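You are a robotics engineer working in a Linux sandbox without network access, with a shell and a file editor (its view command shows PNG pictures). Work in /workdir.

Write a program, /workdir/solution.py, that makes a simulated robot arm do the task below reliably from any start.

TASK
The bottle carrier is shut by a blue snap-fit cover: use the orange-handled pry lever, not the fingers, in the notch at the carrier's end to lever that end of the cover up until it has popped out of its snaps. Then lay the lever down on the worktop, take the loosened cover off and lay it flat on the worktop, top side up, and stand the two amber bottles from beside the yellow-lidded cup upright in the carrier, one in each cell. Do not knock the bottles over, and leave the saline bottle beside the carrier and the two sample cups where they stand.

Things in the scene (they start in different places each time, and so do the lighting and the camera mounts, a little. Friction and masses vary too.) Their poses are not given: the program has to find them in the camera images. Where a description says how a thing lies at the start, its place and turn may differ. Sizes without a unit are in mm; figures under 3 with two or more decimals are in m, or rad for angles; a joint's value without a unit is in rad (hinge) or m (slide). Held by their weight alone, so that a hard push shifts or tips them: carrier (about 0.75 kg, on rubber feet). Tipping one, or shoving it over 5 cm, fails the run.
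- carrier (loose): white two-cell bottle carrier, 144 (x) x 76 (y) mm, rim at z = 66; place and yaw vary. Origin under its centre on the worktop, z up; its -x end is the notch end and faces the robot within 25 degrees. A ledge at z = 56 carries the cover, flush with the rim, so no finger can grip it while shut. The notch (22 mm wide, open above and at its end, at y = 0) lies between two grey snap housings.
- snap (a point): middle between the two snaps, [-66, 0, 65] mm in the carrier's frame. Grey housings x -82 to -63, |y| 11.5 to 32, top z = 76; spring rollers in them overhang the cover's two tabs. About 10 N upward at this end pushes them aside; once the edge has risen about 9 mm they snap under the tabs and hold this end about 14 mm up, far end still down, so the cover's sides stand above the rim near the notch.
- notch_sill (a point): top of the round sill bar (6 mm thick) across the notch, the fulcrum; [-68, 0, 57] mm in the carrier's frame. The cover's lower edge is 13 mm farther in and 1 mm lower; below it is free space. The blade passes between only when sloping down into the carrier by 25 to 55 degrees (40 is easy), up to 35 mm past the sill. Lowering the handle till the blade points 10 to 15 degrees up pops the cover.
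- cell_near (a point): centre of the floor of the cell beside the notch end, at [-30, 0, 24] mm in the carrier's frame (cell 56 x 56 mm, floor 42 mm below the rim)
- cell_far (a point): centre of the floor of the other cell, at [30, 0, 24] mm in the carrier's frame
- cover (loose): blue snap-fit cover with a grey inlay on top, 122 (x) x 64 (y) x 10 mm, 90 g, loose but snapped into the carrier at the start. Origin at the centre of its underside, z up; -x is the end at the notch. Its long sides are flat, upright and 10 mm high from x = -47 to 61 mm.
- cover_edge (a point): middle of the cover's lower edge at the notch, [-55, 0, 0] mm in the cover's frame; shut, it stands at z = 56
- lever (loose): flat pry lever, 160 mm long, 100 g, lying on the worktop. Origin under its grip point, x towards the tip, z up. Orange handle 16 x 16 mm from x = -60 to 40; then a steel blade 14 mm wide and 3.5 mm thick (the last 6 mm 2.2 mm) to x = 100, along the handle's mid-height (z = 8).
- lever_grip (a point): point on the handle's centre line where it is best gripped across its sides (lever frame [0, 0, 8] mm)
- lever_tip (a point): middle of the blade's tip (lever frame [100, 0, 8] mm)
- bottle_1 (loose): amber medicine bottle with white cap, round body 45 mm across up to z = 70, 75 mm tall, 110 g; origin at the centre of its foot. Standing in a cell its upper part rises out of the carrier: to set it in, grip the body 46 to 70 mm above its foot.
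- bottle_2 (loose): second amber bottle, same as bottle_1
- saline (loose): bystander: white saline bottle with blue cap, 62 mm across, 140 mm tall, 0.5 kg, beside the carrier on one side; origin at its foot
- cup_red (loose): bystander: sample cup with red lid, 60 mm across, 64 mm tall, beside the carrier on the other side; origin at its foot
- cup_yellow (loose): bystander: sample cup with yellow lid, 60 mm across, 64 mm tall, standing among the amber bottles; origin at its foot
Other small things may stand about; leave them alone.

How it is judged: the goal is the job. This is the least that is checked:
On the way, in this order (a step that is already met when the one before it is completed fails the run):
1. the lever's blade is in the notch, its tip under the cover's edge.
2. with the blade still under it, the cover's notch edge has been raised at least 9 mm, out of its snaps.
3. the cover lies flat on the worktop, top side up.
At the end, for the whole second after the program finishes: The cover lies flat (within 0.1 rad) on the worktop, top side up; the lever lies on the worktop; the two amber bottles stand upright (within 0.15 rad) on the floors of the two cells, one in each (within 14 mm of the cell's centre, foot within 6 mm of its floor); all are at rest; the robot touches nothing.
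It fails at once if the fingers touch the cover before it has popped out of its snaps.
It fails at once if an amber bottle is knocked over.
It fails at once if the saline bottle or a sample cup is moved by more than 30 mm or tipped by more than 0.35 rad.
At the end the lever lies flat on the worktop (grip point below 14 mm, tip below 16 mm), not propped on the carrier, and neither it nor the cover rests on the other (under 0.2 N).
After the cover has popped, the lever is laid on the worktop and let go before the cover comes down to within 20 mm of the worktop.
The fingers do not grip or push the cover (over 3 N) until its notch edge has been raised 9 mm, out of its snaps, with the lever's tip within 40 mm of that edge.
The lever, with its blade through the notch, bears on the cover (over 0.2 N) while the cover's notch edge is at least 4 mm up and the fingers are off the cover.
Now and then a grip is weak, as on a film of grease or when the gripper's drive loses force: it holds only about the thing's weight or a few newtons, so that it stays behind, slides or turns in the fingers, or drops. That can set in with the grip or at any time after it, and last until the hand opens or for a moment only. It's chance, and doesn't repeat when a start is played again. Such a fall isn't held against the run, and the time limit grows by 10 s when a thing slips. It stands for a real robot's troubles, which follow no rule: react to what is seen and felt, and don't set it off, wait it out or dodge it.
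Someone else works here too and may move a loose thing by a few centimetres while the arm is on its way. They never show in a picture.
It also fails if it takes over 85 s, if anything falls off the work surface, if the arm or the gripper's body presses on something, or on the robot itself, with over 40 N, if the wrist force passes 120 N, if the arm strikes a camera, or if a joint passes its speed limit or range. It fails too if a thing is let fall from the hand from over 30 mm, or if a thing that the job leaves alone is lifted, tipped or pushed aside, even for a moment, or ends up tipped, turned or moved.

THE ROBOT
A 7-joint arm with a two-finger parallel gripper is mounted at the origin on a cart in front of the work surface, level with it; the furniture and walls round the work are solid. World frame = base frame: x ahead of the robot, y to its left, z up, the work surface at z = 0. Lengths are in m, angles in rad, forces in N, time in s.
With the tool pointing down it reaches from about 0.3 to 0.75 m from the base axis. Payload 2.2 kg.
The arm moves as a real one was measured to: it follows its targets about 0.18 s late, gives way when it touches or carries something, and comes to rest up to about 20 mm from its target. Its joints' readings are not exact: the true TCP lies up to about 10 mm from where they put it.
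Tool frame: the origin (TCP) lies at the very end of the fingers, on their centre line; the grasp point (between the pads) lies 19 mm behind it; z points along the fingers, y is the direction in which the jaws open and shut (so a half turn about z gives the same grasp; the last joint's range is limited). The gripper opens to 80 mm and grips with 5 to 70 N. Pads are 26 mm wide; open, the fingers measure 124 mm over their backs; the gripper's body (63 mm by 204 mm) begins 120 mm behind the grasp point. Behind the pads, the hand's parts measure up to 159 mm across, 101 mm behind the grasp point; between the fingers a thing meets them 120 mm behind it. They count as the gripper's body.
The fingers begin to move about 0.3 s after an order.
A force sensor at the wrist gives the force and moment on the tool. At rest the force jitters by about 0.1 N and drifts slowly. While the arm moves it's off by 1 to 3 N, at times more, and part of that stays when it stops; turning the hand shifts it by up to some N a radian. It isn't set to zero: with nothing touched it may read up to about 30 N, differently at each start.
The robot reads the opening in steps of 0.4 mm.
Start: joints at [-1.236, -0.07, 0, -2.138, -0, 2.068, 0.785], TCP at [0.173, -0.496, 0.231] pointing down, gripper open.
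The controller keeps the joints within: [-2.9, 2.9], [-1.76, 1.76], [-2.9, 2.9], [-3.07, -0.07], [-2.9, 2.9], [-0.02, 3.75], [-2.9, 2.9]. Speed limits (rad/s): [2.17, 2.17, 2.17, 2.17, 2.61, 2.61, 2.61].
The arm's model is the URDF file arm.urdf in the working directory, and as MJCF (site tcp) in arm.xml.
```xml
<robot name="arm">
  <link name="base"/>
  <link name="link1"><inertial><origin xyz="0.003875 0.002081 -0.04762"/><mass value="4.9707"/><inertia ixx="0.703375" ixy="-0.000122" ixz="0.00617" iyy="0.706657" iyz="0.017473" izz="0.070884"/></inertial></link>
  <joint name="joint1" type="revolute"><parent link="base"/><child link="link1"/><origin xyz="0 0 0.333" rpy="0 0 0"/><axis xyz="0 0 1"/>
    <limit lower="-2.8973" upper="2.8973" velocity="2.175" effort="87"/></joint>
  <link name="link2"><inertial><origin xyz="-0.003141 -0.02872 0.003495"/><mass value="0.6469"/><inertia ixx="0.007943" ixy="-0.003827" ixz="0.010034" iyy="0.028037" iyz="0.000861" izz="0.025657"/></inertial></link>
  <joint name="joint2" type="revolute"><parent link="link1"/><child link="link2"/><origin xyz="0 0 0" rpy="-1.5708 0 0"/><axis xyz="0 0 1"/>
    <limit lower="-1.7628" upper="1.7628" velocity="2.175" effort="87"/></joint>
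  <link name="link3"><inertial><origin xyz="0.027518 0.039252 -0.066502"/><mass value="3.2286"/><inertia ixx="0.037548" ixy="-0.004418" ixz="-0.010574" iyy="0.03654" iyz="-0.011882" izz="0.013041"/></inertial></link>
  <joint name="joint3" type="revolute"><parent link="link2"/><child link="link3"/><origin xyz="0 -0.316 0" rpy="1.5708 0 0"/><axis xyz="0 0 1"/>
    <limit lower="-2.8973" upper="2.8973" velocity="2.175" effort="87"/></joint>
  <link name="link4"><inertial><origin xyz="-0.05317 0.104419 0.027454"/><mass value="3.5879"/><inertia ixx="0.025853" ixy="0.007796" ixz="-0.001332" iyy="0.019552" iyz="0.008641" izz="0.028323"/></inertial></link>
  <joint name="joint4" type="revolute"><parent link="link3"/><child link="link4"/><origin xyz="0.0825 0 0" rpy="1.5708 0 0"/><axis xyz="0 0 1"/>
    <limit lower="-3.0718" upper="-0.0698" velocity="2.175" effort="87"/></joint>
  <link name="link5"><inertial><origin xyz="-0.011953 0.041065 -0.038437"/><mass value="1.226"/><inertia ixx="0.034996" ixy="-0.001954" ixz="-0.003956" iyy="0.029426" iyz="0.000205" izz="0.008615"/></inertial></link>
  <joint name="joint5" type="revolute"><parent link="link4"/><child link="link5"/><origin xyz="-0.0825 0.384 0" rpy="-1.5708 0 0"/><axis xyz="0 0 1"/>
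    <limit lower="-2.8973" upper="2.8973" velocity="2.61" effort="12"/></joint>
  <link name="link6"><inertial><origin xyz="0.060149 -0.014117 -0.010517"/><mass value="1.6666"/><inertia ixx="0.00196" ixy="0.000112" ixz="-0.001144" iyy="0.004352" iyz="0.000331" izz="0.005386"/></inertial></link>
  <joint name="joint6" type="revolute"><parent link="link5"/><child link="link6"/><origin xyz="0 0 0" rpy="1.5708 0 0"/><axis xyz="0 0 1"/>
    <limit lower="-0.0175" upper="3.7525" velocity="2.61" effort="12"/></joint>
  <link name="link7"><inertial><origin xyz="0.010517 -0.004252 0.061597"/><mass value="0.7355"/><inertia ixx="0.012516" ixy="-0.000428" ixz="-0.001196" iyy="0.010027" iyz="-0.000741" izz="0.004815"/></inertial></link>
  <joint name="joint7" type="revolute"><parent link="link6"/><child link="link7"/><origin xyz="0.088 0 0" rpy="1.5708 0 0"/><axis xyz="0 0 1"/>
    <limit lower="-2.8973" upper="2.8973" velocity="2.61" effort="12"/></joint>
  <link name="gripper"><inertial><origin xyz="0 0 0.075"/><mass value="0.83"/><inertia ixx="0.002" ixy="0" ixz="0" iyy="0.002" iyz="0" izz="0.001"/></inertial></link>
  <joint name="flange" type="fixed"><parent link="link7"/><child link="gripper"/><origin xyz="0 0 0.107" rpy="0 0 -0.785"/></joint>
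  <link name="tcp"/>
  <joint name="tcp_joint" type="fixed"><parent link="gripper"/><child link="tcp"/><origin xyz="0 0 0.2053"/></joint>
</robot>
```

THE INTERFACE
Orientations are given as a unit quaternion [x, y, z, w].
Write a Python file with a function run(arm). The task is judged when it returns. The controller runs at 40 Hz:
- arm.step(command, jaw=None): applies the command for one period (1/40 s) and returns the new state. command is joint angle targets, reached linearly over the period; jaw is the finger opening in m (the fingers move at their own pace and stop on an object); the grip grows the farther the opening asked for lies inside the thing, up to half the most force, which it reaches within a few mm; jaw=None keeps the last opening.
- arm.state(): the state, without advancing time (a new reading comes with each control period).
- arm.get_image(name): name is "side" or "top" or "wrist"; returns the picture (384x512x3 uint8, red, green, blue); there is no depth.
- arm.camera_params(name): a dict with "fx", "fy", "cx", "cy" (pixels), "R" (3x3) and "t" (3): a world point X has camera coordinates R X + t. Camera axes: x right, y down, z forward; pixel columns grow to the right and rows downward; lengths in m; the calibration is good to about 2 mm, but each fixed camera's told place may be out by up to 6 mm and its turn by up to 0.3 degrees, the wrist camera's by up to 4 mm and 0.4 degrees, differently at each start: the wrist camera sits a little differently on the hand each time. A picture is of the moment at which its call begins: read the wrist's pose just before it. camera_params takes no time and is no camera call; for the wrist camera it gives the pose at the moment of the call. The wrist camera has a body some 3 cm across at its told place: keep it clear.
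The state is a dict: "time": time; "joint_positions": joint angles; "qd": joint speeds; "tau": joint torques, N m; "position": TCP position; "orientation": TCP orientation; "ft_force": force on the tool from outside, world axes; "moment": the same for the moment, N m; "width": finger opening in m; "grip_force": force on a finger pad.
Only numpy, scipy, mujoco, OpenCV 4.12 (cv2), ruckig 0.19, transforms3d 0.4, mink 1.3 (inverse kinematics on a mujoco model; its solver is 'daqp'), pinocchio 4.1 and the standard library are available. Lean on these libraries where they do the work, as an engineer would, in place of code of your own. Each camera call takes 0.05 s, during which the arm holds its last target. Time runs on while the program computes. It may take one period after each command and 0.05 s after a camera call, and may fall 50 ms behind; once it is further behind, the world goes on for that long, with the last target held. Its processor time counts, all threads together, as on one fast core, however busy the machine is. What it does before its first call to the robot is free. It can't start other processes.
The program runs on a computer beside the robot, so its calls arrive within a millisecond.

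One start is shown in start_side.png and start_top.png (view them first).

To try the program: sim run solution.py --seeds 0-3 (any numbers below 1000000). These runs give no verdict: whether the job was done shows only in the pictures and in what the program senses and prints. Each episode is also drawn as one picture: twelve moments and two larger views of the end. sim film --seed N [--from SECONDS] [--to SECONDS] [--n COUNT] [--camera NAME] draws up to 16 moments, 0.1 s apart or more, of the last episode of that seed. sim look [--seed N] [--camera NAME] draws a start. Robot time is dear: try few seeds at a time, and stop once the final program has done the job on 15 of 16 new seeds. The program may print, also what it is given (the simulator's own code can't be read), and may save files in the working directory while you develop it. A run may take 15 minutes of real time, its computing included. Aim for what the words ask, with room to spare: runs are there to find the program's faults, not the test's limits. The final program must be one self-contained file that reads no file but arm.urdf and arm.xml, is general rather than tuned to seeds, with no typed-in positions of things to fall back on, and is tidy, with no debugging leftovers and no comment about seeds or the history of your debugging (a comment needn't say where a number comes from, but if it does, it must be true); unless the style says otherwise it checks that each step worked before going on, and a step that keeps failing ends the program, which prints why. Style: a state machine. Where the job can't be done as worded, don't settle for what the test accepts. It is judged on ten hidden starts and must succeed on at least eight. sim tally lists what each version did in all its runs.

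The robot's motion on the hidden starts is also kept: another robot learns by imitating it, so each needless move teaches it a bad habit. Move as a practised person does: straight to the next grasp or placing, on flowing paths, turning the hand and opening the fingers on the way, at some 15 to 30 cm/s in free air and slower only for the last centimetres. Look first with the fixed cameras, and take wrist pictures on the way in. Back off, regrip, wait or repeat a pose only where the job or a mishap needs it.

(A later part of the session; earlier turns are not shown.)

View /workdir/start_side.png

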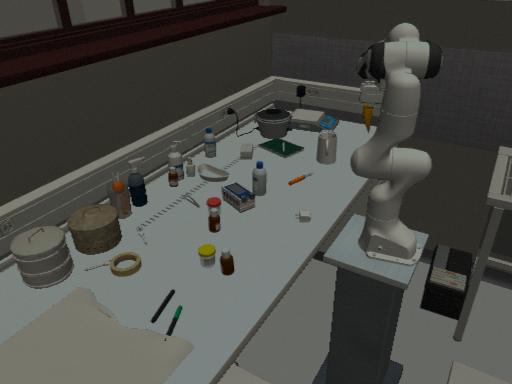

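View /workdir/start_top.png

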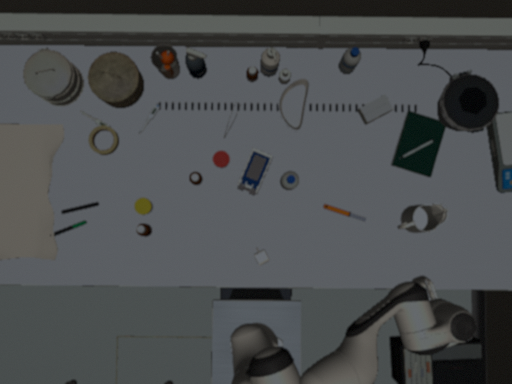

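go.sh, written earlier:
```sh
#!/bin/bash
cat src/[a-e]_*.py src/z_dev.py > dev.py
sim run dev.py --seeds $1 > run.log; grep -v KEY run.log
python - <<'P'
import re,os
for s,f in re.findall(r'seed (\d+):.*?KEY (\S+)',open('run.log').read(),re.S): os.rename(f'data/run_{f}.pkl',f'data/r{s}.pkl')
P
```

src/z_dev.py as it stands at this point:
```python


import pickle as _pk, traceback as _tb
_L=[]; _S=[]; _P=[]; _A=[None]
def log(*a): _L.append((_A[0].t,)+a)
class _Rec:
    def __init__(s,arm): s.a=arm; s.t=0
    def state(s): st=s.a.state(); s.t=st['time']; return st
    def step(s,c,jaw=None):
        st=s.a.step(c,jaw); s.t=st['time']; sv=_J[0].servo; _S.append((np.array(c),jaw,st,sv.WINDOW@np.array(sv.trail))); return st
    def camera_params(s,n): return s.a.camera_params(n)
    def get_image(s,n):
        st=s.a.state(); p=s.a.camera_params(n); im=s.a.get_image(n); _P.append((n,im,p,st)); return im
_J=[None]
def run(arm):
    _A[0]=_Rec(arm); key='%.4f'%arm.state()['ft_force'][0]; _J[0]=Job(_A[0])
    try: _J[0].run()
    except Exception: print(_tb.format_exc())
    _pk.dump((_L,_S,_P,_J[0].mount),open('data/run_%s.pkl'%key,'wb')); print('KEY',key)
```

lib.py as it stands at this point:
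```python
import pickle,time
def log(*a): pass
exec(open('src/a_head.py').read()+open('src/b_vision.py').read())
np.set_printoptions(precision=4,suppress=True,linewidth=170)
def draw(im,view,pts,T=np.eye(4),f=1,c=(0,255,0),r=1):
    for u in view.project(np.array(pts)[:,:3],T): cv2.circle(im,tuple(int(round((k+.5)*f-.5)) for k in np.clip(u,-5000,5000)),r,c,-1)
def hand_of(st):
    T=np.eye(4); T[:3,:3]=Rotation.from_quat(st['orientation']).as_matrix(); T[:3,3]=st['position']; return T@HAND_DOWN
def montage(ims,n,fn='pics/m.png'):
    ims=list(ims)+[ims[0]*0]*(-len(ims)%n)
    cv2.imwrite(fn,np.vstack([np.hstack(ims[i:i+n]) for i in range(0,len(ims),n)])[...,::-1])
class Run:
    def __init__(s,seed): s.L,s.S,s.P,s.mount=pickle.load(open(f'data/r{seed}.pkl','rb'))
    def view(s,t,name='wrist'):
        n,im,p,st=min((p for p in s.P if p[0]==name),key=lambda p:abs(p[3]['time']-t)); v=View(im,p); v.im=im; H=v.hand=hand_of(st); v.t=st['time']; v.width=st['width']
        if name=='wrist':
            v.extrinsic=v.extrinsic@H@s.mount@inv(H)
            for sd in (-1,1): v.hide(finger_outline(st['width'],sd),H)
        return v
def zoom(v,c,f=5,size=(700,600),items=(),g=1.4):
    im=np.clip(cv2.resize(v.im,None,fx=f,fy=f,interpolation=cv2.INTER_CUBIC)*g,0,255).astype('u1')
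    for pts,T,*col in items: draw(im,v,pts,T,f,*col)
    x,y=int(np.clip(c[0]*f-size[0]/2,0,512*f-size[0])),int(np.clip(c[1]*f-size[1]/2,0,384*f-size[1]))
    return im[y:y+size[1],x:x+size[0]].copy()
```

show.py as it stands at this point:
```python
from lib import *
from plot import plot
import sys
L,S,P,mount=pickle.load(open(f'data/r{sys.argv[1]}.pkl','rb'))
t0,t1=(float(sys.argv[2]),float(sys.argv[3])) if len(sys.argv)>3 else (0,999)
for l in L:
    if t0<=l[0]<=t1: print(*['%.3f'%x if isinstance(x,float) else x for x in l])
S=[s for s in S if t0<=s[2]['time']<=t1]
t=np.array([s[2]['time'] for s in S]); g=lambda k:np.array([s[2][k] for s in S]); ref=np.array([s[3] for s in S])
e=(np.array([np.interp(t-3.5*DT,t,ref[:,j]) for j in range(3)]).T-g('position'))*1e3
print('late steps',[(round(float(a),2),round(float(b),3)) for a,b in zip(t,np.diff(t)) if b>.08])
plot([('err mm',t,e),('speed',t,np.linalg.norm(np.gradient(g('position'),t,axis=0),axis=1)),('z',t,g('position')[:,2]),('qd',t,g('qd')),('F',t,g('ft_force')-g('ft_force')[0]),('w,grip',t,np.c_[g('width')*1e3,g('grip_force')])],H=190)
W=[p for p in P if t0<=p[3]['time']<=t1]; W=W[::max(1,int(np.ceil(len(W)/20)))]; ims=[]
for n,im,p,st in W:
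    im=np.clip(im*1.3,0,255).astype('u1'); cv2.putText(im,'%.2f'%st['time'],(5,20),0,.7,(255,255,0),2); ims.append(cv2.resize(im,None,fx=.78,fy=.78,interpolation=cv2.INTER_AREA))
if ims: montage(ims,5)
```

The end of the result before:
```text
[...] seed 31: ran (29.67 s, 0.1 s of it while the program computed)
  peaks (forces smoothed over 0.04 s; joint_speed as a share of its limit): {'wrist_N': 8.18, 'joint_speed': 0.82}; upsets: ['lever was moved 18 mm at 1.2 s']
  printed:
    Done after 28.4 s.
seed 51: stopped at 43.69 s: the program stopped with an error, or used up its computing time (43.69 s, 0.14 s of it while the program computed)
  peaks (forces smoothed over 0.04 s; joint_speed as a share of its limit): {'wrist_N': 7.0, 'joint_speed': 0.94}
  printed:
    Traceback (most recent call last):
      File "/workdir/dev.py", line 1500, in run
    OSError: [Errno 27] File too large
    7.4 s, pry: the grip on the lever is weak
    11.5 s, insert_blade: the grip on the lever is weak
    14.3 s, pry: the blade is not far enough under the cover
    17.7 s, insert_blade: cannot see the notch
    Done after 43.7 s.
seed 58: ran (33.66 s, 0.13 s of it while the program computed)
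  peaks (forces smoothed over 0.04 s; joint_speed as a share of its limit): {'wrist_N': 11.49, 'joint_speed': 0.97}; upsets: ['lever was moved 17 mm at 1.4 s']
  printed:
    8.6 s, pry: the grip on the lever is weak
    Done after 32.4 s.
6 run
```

```bash
cd /workdir; mv data/r11.pkl data/r13.pkl; mv data/r51.pkl data/r58.pkl; rm -f data/run_*; wc -l src/*
python - <<'E'
s=open('src/z_dev.py').read()
s=s.replace("_pk.dump((_L,_S,_P,","_pk.dump((_L,_S,[(n,cv2.imencode('.jpg',im,[cv2.IMWRITE_JPEG_QUALITY,98,cv2.IMWRITE_JPEG_SAMPLING_FACTOR,cv2.IMWRITE_JPEG_SAMPLING_FACTOR_444])[1],p,st) for n,im,p,st in _P],")
open('src/z_dev.py','w').write(s)
s=open('lib.py').read()
s=s.replace("def __init__(s,seed): s.L,s.S,s.P,s.mount=pickle.load(open(f'data/r{seed}.pkl','rb'))","def __init__(s,seed):\n        s.L,s.S,s.P,s.mount=pickle.load(open(f'data/r{seed}.pkl','rb')); s.P=[(n,im if im.ndim==3 else cv2.imdecode(im,1),p,st) for n,im,p,st in s.P]")
open('lib.py','w').write(s)
s=open('show.py').read()
s=s.replace("L,S,P,mount=pickle.load(open(f'data/r{sys.argv[1]}.pkl','rb'))","r=Run(sys.argv[1]); L,S,P=r.L,r.S,r.P")
open('show.py','w').write(s)
s=open('go.sh').read().replace("r'seed (\\d+):.*?KEY (\\S+)'","r'seed (\\d+):(?:(?!\\nseed).)*?KEY (\\S+)'")
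open('go.sh','w').write(s)
E
python show.py 58 0 13 | grep -v "^[0-9.]* locate orange 1.000"
```

View /workdir/pics/p.png

View /workdir/pics/m.png

```bash
cd /workdir; sim film --seed 51 --from 6.5 --to 21.5 --n 16 --camera wrist
```

```text
   64 src/a_head.py
  381 src/b_vision.py
  176 src/c_motion.py
  119 src/d_plan.py
  741 src/e_job.py
   19 src/z_dev.py
 1500 total
0.000 state survey
0.225 state take_lever
0.558 locate orange 0.450 0.809 [ 0.5    -0.3623  0.      2.2435 -0.      0.    ]
0.808 locate orange 0.692 0.772 [ 0.5027 -0.361   0.      2.2602 -0.      0.    ]
1.058 locate orange 0.519 0.796 [ 0.5063 -0.3597  0.      2.261  -0.      0.    ]
1.308 locate orange 0.115 1.000 [ 0.5102 -0.3582  0.      2.2735 -0.      0.    ]
1.558 locate orange 0.900 0.913 [ 0.5024 -0.3687  0.      2.2877 -0.      0.    ]
1.808 locate orange 0.965 0.914 [ 0.5043 -0.3679  0.      2.289  -0.      0.    ]
2.258 locate orange 0.498 1.000 [ 0.5065 -0.3676 -0.0002  2.2848 -0.      0.    ]
3.433 grip arrived 0.014 34.034 [-0.009   0.0001 -0.0038 -0.0025  0.001   0.0005]
3.433 state insert_blade
3.758 held 1.000 [-0.009   0.0004 -0.0037  0.0014 -0.0031  0.0005]
3.758 locate blue 0.000 0.000 [ 0.4891 -0.0534  0.056  -0.2298 -0.      0.    ]
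4.008 held 1.000 [-0.009   0.0004 -0.0037  0.0022 -0.0028  0.0005]
4.008 locate blue 0.000 0.000 [ 0.4891 -0.0534  0.056  -0.2298 -0.      0.    ]
4.258 held 1.000 [-0.009   0.0003 -0.0035  0.003  -0.0027  0.0005]
4.258 locate blue 0.000 0.000 [ 0.4891 -0.0534  0.056  -0.2298 -0.      0.    ]
4.508 held 1.000 [-0.009   0.0004 -0.0035  0.002  -0.0022  0.0005]
4.508 locate blue 0.000 0.000 [ 0.4891 -0.0534  0.056  -0.2298 -0.      0.    ]
4.758 held 1.000 [-0.009   0.0003 -0.0034  0.0029 -0.0022  0.0005]
4.758 locate blue 0.000 0.000 [ 0.4891 -0.0534  0.056  -0.2298 -0.      0.    ]
5.008 held 1.000 [-0.009   0.0003 -0.0032  0.0041 -0.0026  0.0005]
5.008 locate blue 0.068 0.101 [ 0.4444 -0.0428  0.056  -0.3635 -0.      0.    ]
5.258 held 1.000 [-0.009   0.0002 -0.0031  0.0054 -0.0023  0.0005]
5.258 locate blue 0.249 0.859 [ 0.4871 -0.0593  0.0558 -0.2282 -0.      0.    ]
5.508 held 1.000 [-0.009   0.0002 -0.0034  0.0056 -0.0013  0.0005]
5.508 locate blue 0.439 1.000 [ 0.4875 -0.0608  0.056  -0.2324 -0.      0.    ]
5.658 held 0.900 [-0.0096  0.0001 -0.0041  0.0069 -0.0009  0.0005]
5.658 locate blue 0.483 1.000 [ 0.4874 -0.0614  0.056  -0.2343 -0.      0.    ]
5.808 held 0.900 [-0.0096  0.0001 -0.0039  0.0072  0.0002  0.0005]
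5.808 locate blue 0.505 1.000 [ 0.4871 -0.0618  0.0559 -0.2342 -0.      0.    ]
6.058 held 0.900 [-0.009   0.0001 -0.003   0.0075 -0.0019  0.0005]
6.058 locate blue 0.462 1.000 [ 0.4864 -0.0619  0.0559 -0.2363 -0.      0.    ]
6.308 held 0.850 [-0.0096  0.0002 -0.0039  0.0032 -0.0003  0.0005]
6.308 locate blue 0.593 0.955 [ 0.4862 -0.061   0.0555 -0.2306 -0.      0.    ]
6.558 held 0.800 [-0.0098  0.0001 -0.0043  0.0048  0.002   0.0005]
6.558 locate blue 0.593 1.000 [ 0.4861 -0.0608  0.0554 -0.2312 -0.      0.    ]
6.808 held 0.905 [-0.0118 -0.0002 -0.018   0.0072 -0.0721 -0.0009]
6.808 locate blue 0.593 0.929 [ 0.4861 -0.0604  0.0554 -0.2289 -0.      0.    ]
7.058 held 0.667 [-0.0117  0.0002 -0.018   0.0075 -0.0732 -0.001 ]
7.058 locate blue 0.553 0.887 [ 0.486  -0.0601  0.0552 -0.226  -0.      0.    ]
7.508 notch arrived (np.float64(0.7372509827062853), np.float64(0.029209399713825593))
7.508 state pry
7.833 held 0.476 [-0.0111  0.0002 -0.0169  0.0084 -0.0676 -0.001 ]
7.833 rise 0.871 [ 0.4863 -0.0606  0.0561 -0.2232  0.0151  0.    ] 1.752
8.083 held 0.524 [-0.0108 -0.     -0.0163  0.0089 -0.0666 -0.0011]
8.083 rise 0.970 [ 0.4869 -0.0603  0.0563 -0.2227  0.0172  0.    ] 1.999
8.333 held 0.548 [-0.0109 -0.0002 -0.0163  0.0069 -0.0664 -0.0009]
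8.333 rise 1.000 [ 0.4875 -0.0593  0.0565 -0.223   0.0207  0.    ] 2.403
8.583 held 0.800 [-0.0123 -0.0001 -0.0082  0.0053  0.0845  0.0002]
8.583 rise 1.000 [ 0.4879 -0.0581  0.0567 -0.2228  0.0242  0.    ] 2.807
8.583 state put_down
9.458 state find_again
9.658 locate orange 0.975 0.571 [ 0.3632 -0.0302  0.0398 -0.2167 -0.0249  0.0036]
9.658 locate orange 0.943 0.700 [ 0.3593 -0.0293  0.0394 -0.2154 -0.1028  0.0022]
9.658 locate orange 0.971 0.700 [ 0.36   -0.0294  0.041  -0.2151 -0.1195 -0.    ]
9.658 locate orange 0.989 0.743 [ 0.3572 -0.0288  0.0404 -0.2166 -0.1621 -0.0019]
9.658 state take_lever
9.983 locate orange 0.970 0.757 [ 0.3573 -0.0289  0.0405 -0.216  -0.1621 -0.002 ]
10.233 locate orange 0.978 0.757 [ 0.357  -0.0299  0.0398 -0.2184 -0.1621 -0.0017]
10.483 locate orange 0.994 0.800 [ 0.3569 -0.0296  0.0388 -0.2166 -0.1621 -0.0019]
10.633 locate orange 0.998 0.814 [ 0.3574 -0.0278  0.0387 -0.2178 -0.1621 -0.0017]
11.708 grip arrived 0.014 34.993 [-0.0085 -0.0001 -0.0042 -0.0012 -0.0006  0.0006]
11.708 state pry
12.033 held 0.700 [-0.0091  0.0001 -0.0031  0.0027  0.0019  0.0006]
12.033 rise 0.203 [ 0.4887 -0.0584  0.0588 -0.2202  0.0597  0.0001] 6.917
12.508 held 0.405 [-0.0069  0.0001 -0.0021 -0.0018 -0.0041  0.0006]
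12.508 rise 1.000 [ 0.4869 -0.0508  0.0625 -0.1791  0.119   0.0011] 13.777
12.508 state lay_lever
12.833 held 0.619 [-0.0068  0.     -0.0018  0.0113 -0.0045  0.0006]
late steps [(0.17, 0.158), (12.46, 0.125)]
```

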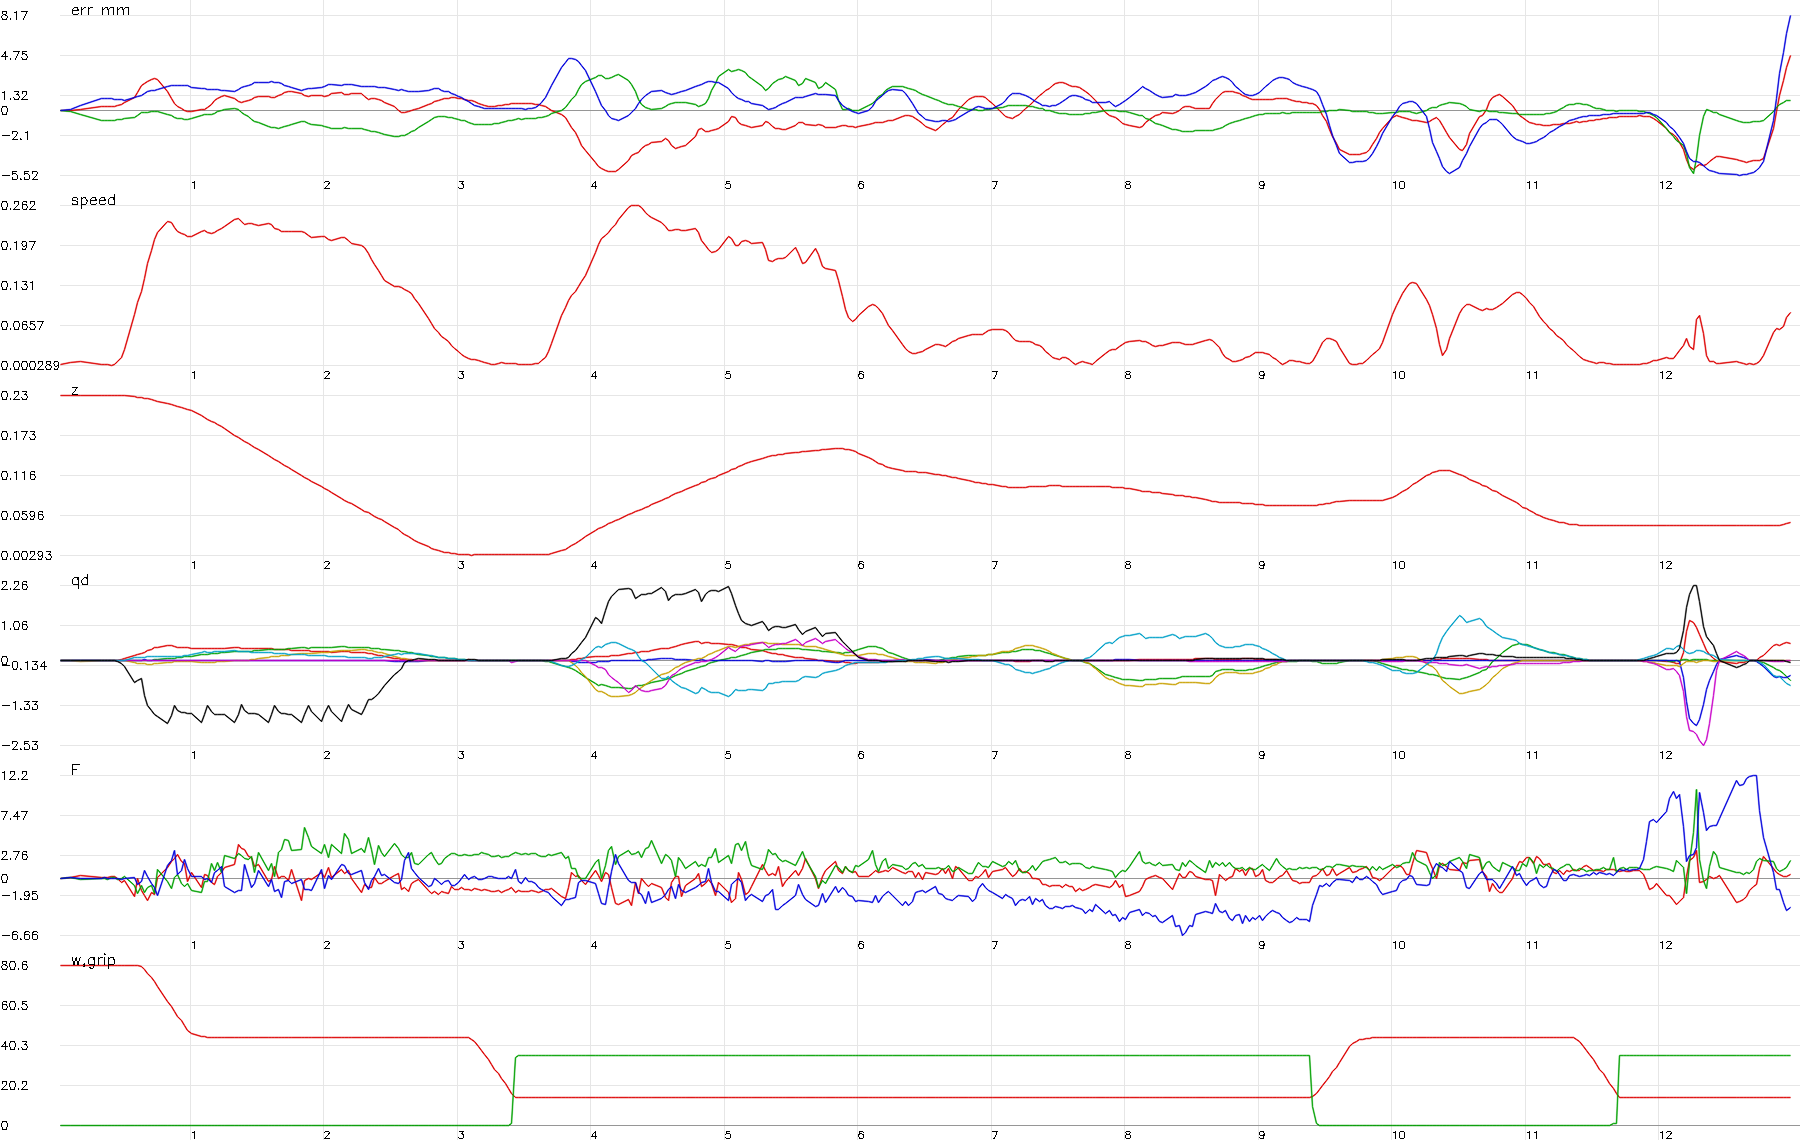

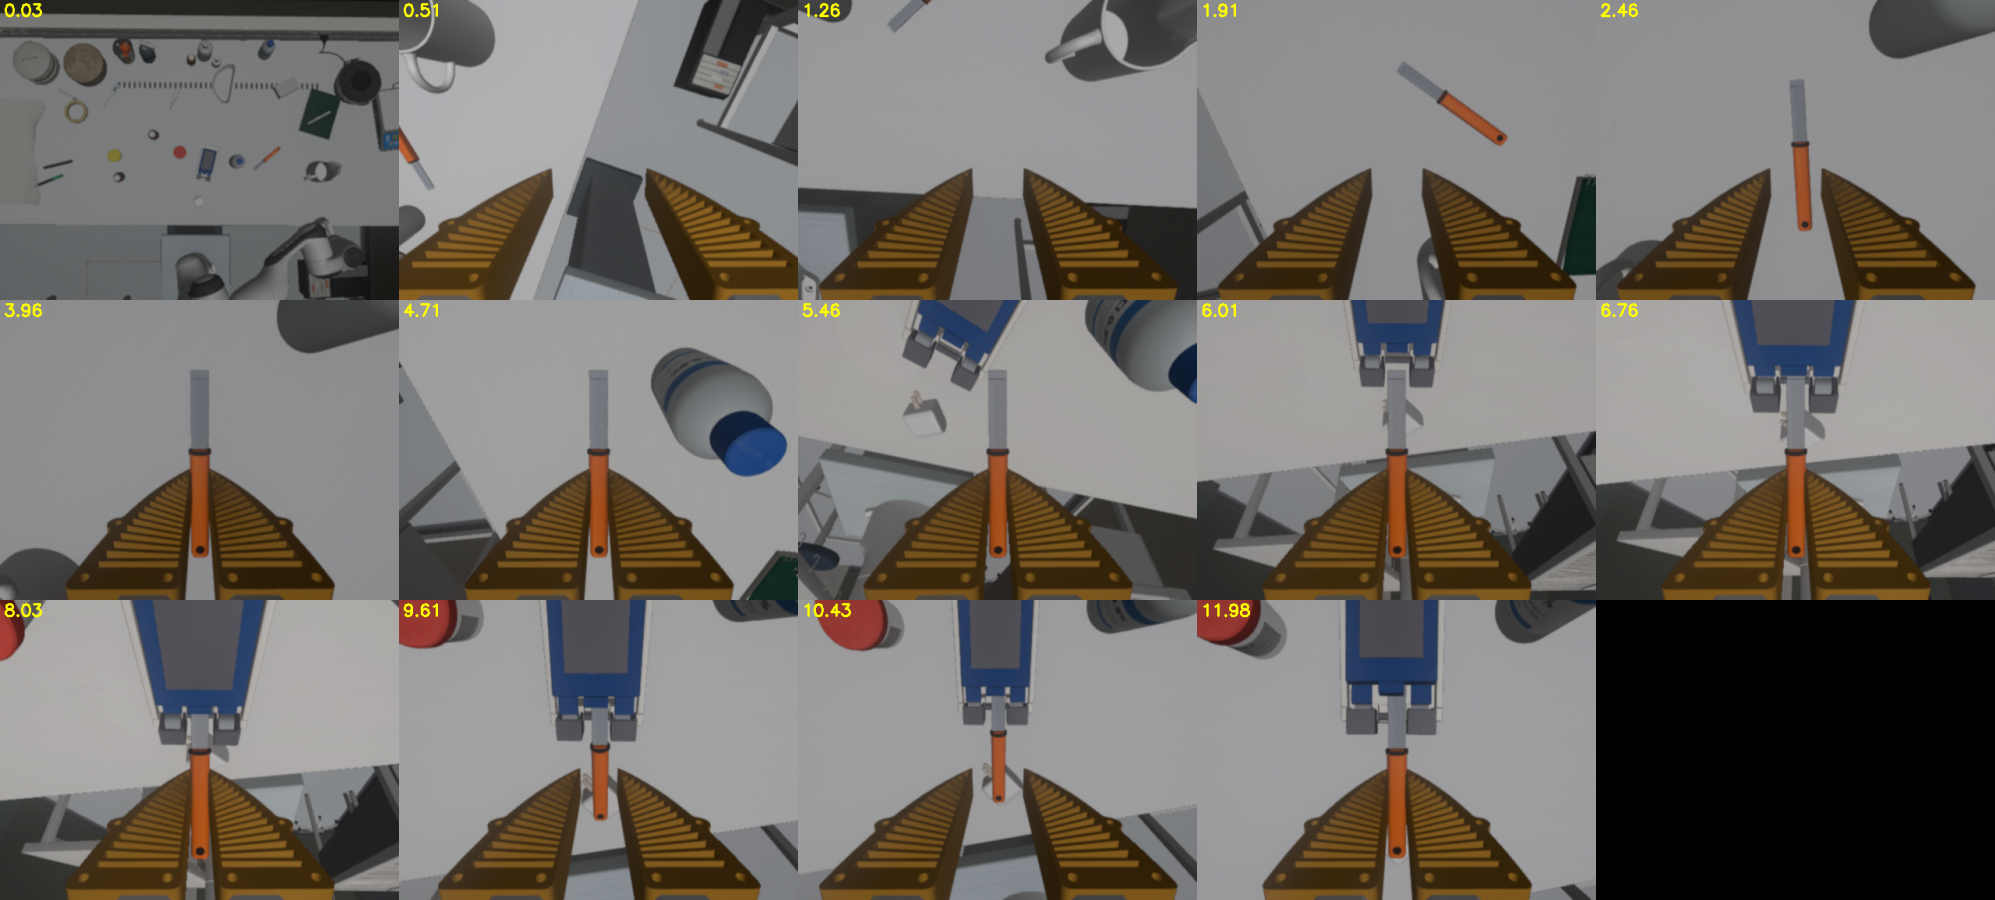

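```text
picture: /workdir/pics/part_0_51.png
```

View /workdir/pics/part_0_51.png

```bash
cd /workdir; sim film --seed 58 --from 8 --to 14 --n 12 --camera side; sim tally; python - <<'E'
from lib import *
r=Run(58)
for s in r.S:
    if 11.6<s[2]['time']<13 and round(s[2]['time']*40)%4==0: print(round(s[2]['time'],2),s[2]['joint_positions'].round(2),s[3].round(3))
E
```

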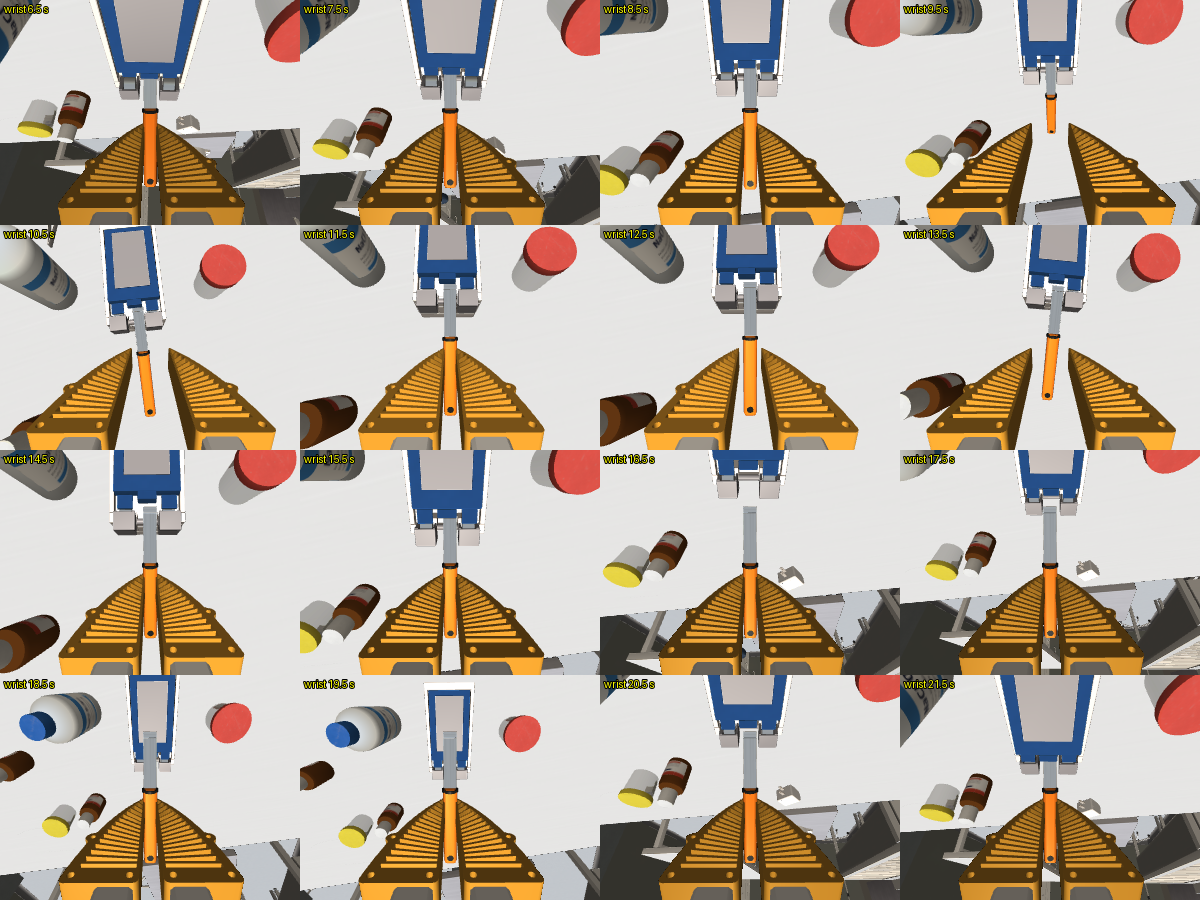

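```text
picture: /workdir/pics/part_1_58.png
version 1, probe.py: 2 runs, on seeds 0-1; peak wrist force 0 N, highest fall 0 mm, largest shift of a thing to be left alone 0 mm
version 2, probe.py: 60 runs, on seeds 0-59; peak wrist force 0 N, highest fall 0 mm, largest shift of a thing to be left alone 0 mm
version 3, explore.py: 1 runs, on seeds 3; peak wrist force 2 N, highest fall 0 mm, largest shift of a thing to be left alone 0 mm
version 4, dev.py: 1 runs, on seeds 3; peak wrist force 0 N, highest fall 0 mm, largest shift of a thing to be left alone 0 mm
version 5, dev.py: 1 runs, on seeds 3; peak wrist force 6 N, highest fall 0 mm, largest shift of a thing to be left alone 0 mm
version 6, dev.py: 4 runs, on seeds 0-3; peak wrist force 14 N, highest fall 1 mm, largest shift of a thing to be left alone 8 mm
version 7, dev.py: 8 runs, on seeds 0-7; peak wrist force 11 N, highest fall 1 mm, largest shift of a thing to be left alone 0 mm
version 8, dev.py: 6 runs, on seeds 11,13,15,31,51,58; peak wrist force 12 N, highest fall 7 mm, largest shift of a thing to be left alone 2 mm
The program as it stands hasn't run.
11.61 [-0.08 -0.24  0.   -2.98 -0.1   2.9   1.02] [ 0.365 -0.026  0.044 -0.218 -0.162 -0.002  0.   ]
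11.71 [-0.08 -0.24  0.   -2.98 -0.1   2.9   1.02] [ 0.365 -0.026  0.044 -0.218 -0.162 -0.002  0.   ]
11.81 [-0.08 -0.24  0.   -2.98 -0.1   2.9   1.02] [ 0.365 -0.026  0.044 -0.218 -0.163 -0.002  0.   ]
11.91 [-0.08 -0.24  0.   -2.98 -0.1   2.9   1.02] [ 0.365 -0.027  0.044 -0.218 -0.17  -0.002  0.   ]
12.11 [-0.08 -0.25  0.   -3.   -0.13  2.95  1.05] [ 0.365 -0.029  0.041 -0.22  -0.213 -0.001  0.   ]
12.21 [-0.07 -0.25 -0.03 -3.02 -0.2   2.98  1.11] [ 0.366 -0.03   0.04  -0.222 -0.233 -0.001  0.   ]
12.31 [ 0.04 -0.24 -0.2  -3.02 -0.41  3.01  1.32] [ 0.366 -0.03   0.039 -0.224 -0.244 -0.     0.   ]
12.41 [ 0.07 -0.24 -0.3  -3.02 -0.63  3.03  1.4 ] [ 0.366 -0.031  0.039 -0.225 -0.246  0.     0.   ]
12.61 [ 0.06 -0.24 -0.29 -3.02 -0.62  3.03  1.39] [ 0.366 -0.031  0.039 -0.226 -0.246  0.     0.   ]
12.71 [ 0.06 -0.24 -0.28 -3.02 -0.61  3.03  1.38] [ 0.366 -0.031  0.041 -0.226 -0.246  0.     0.   ]
12.91 [ 0.11 -0.26 -0.33 -3.02 -0.61  2.99  1.38] [ 0.366 -0.031  0.059 -0.226 -0.246  0.     0.   ]
```

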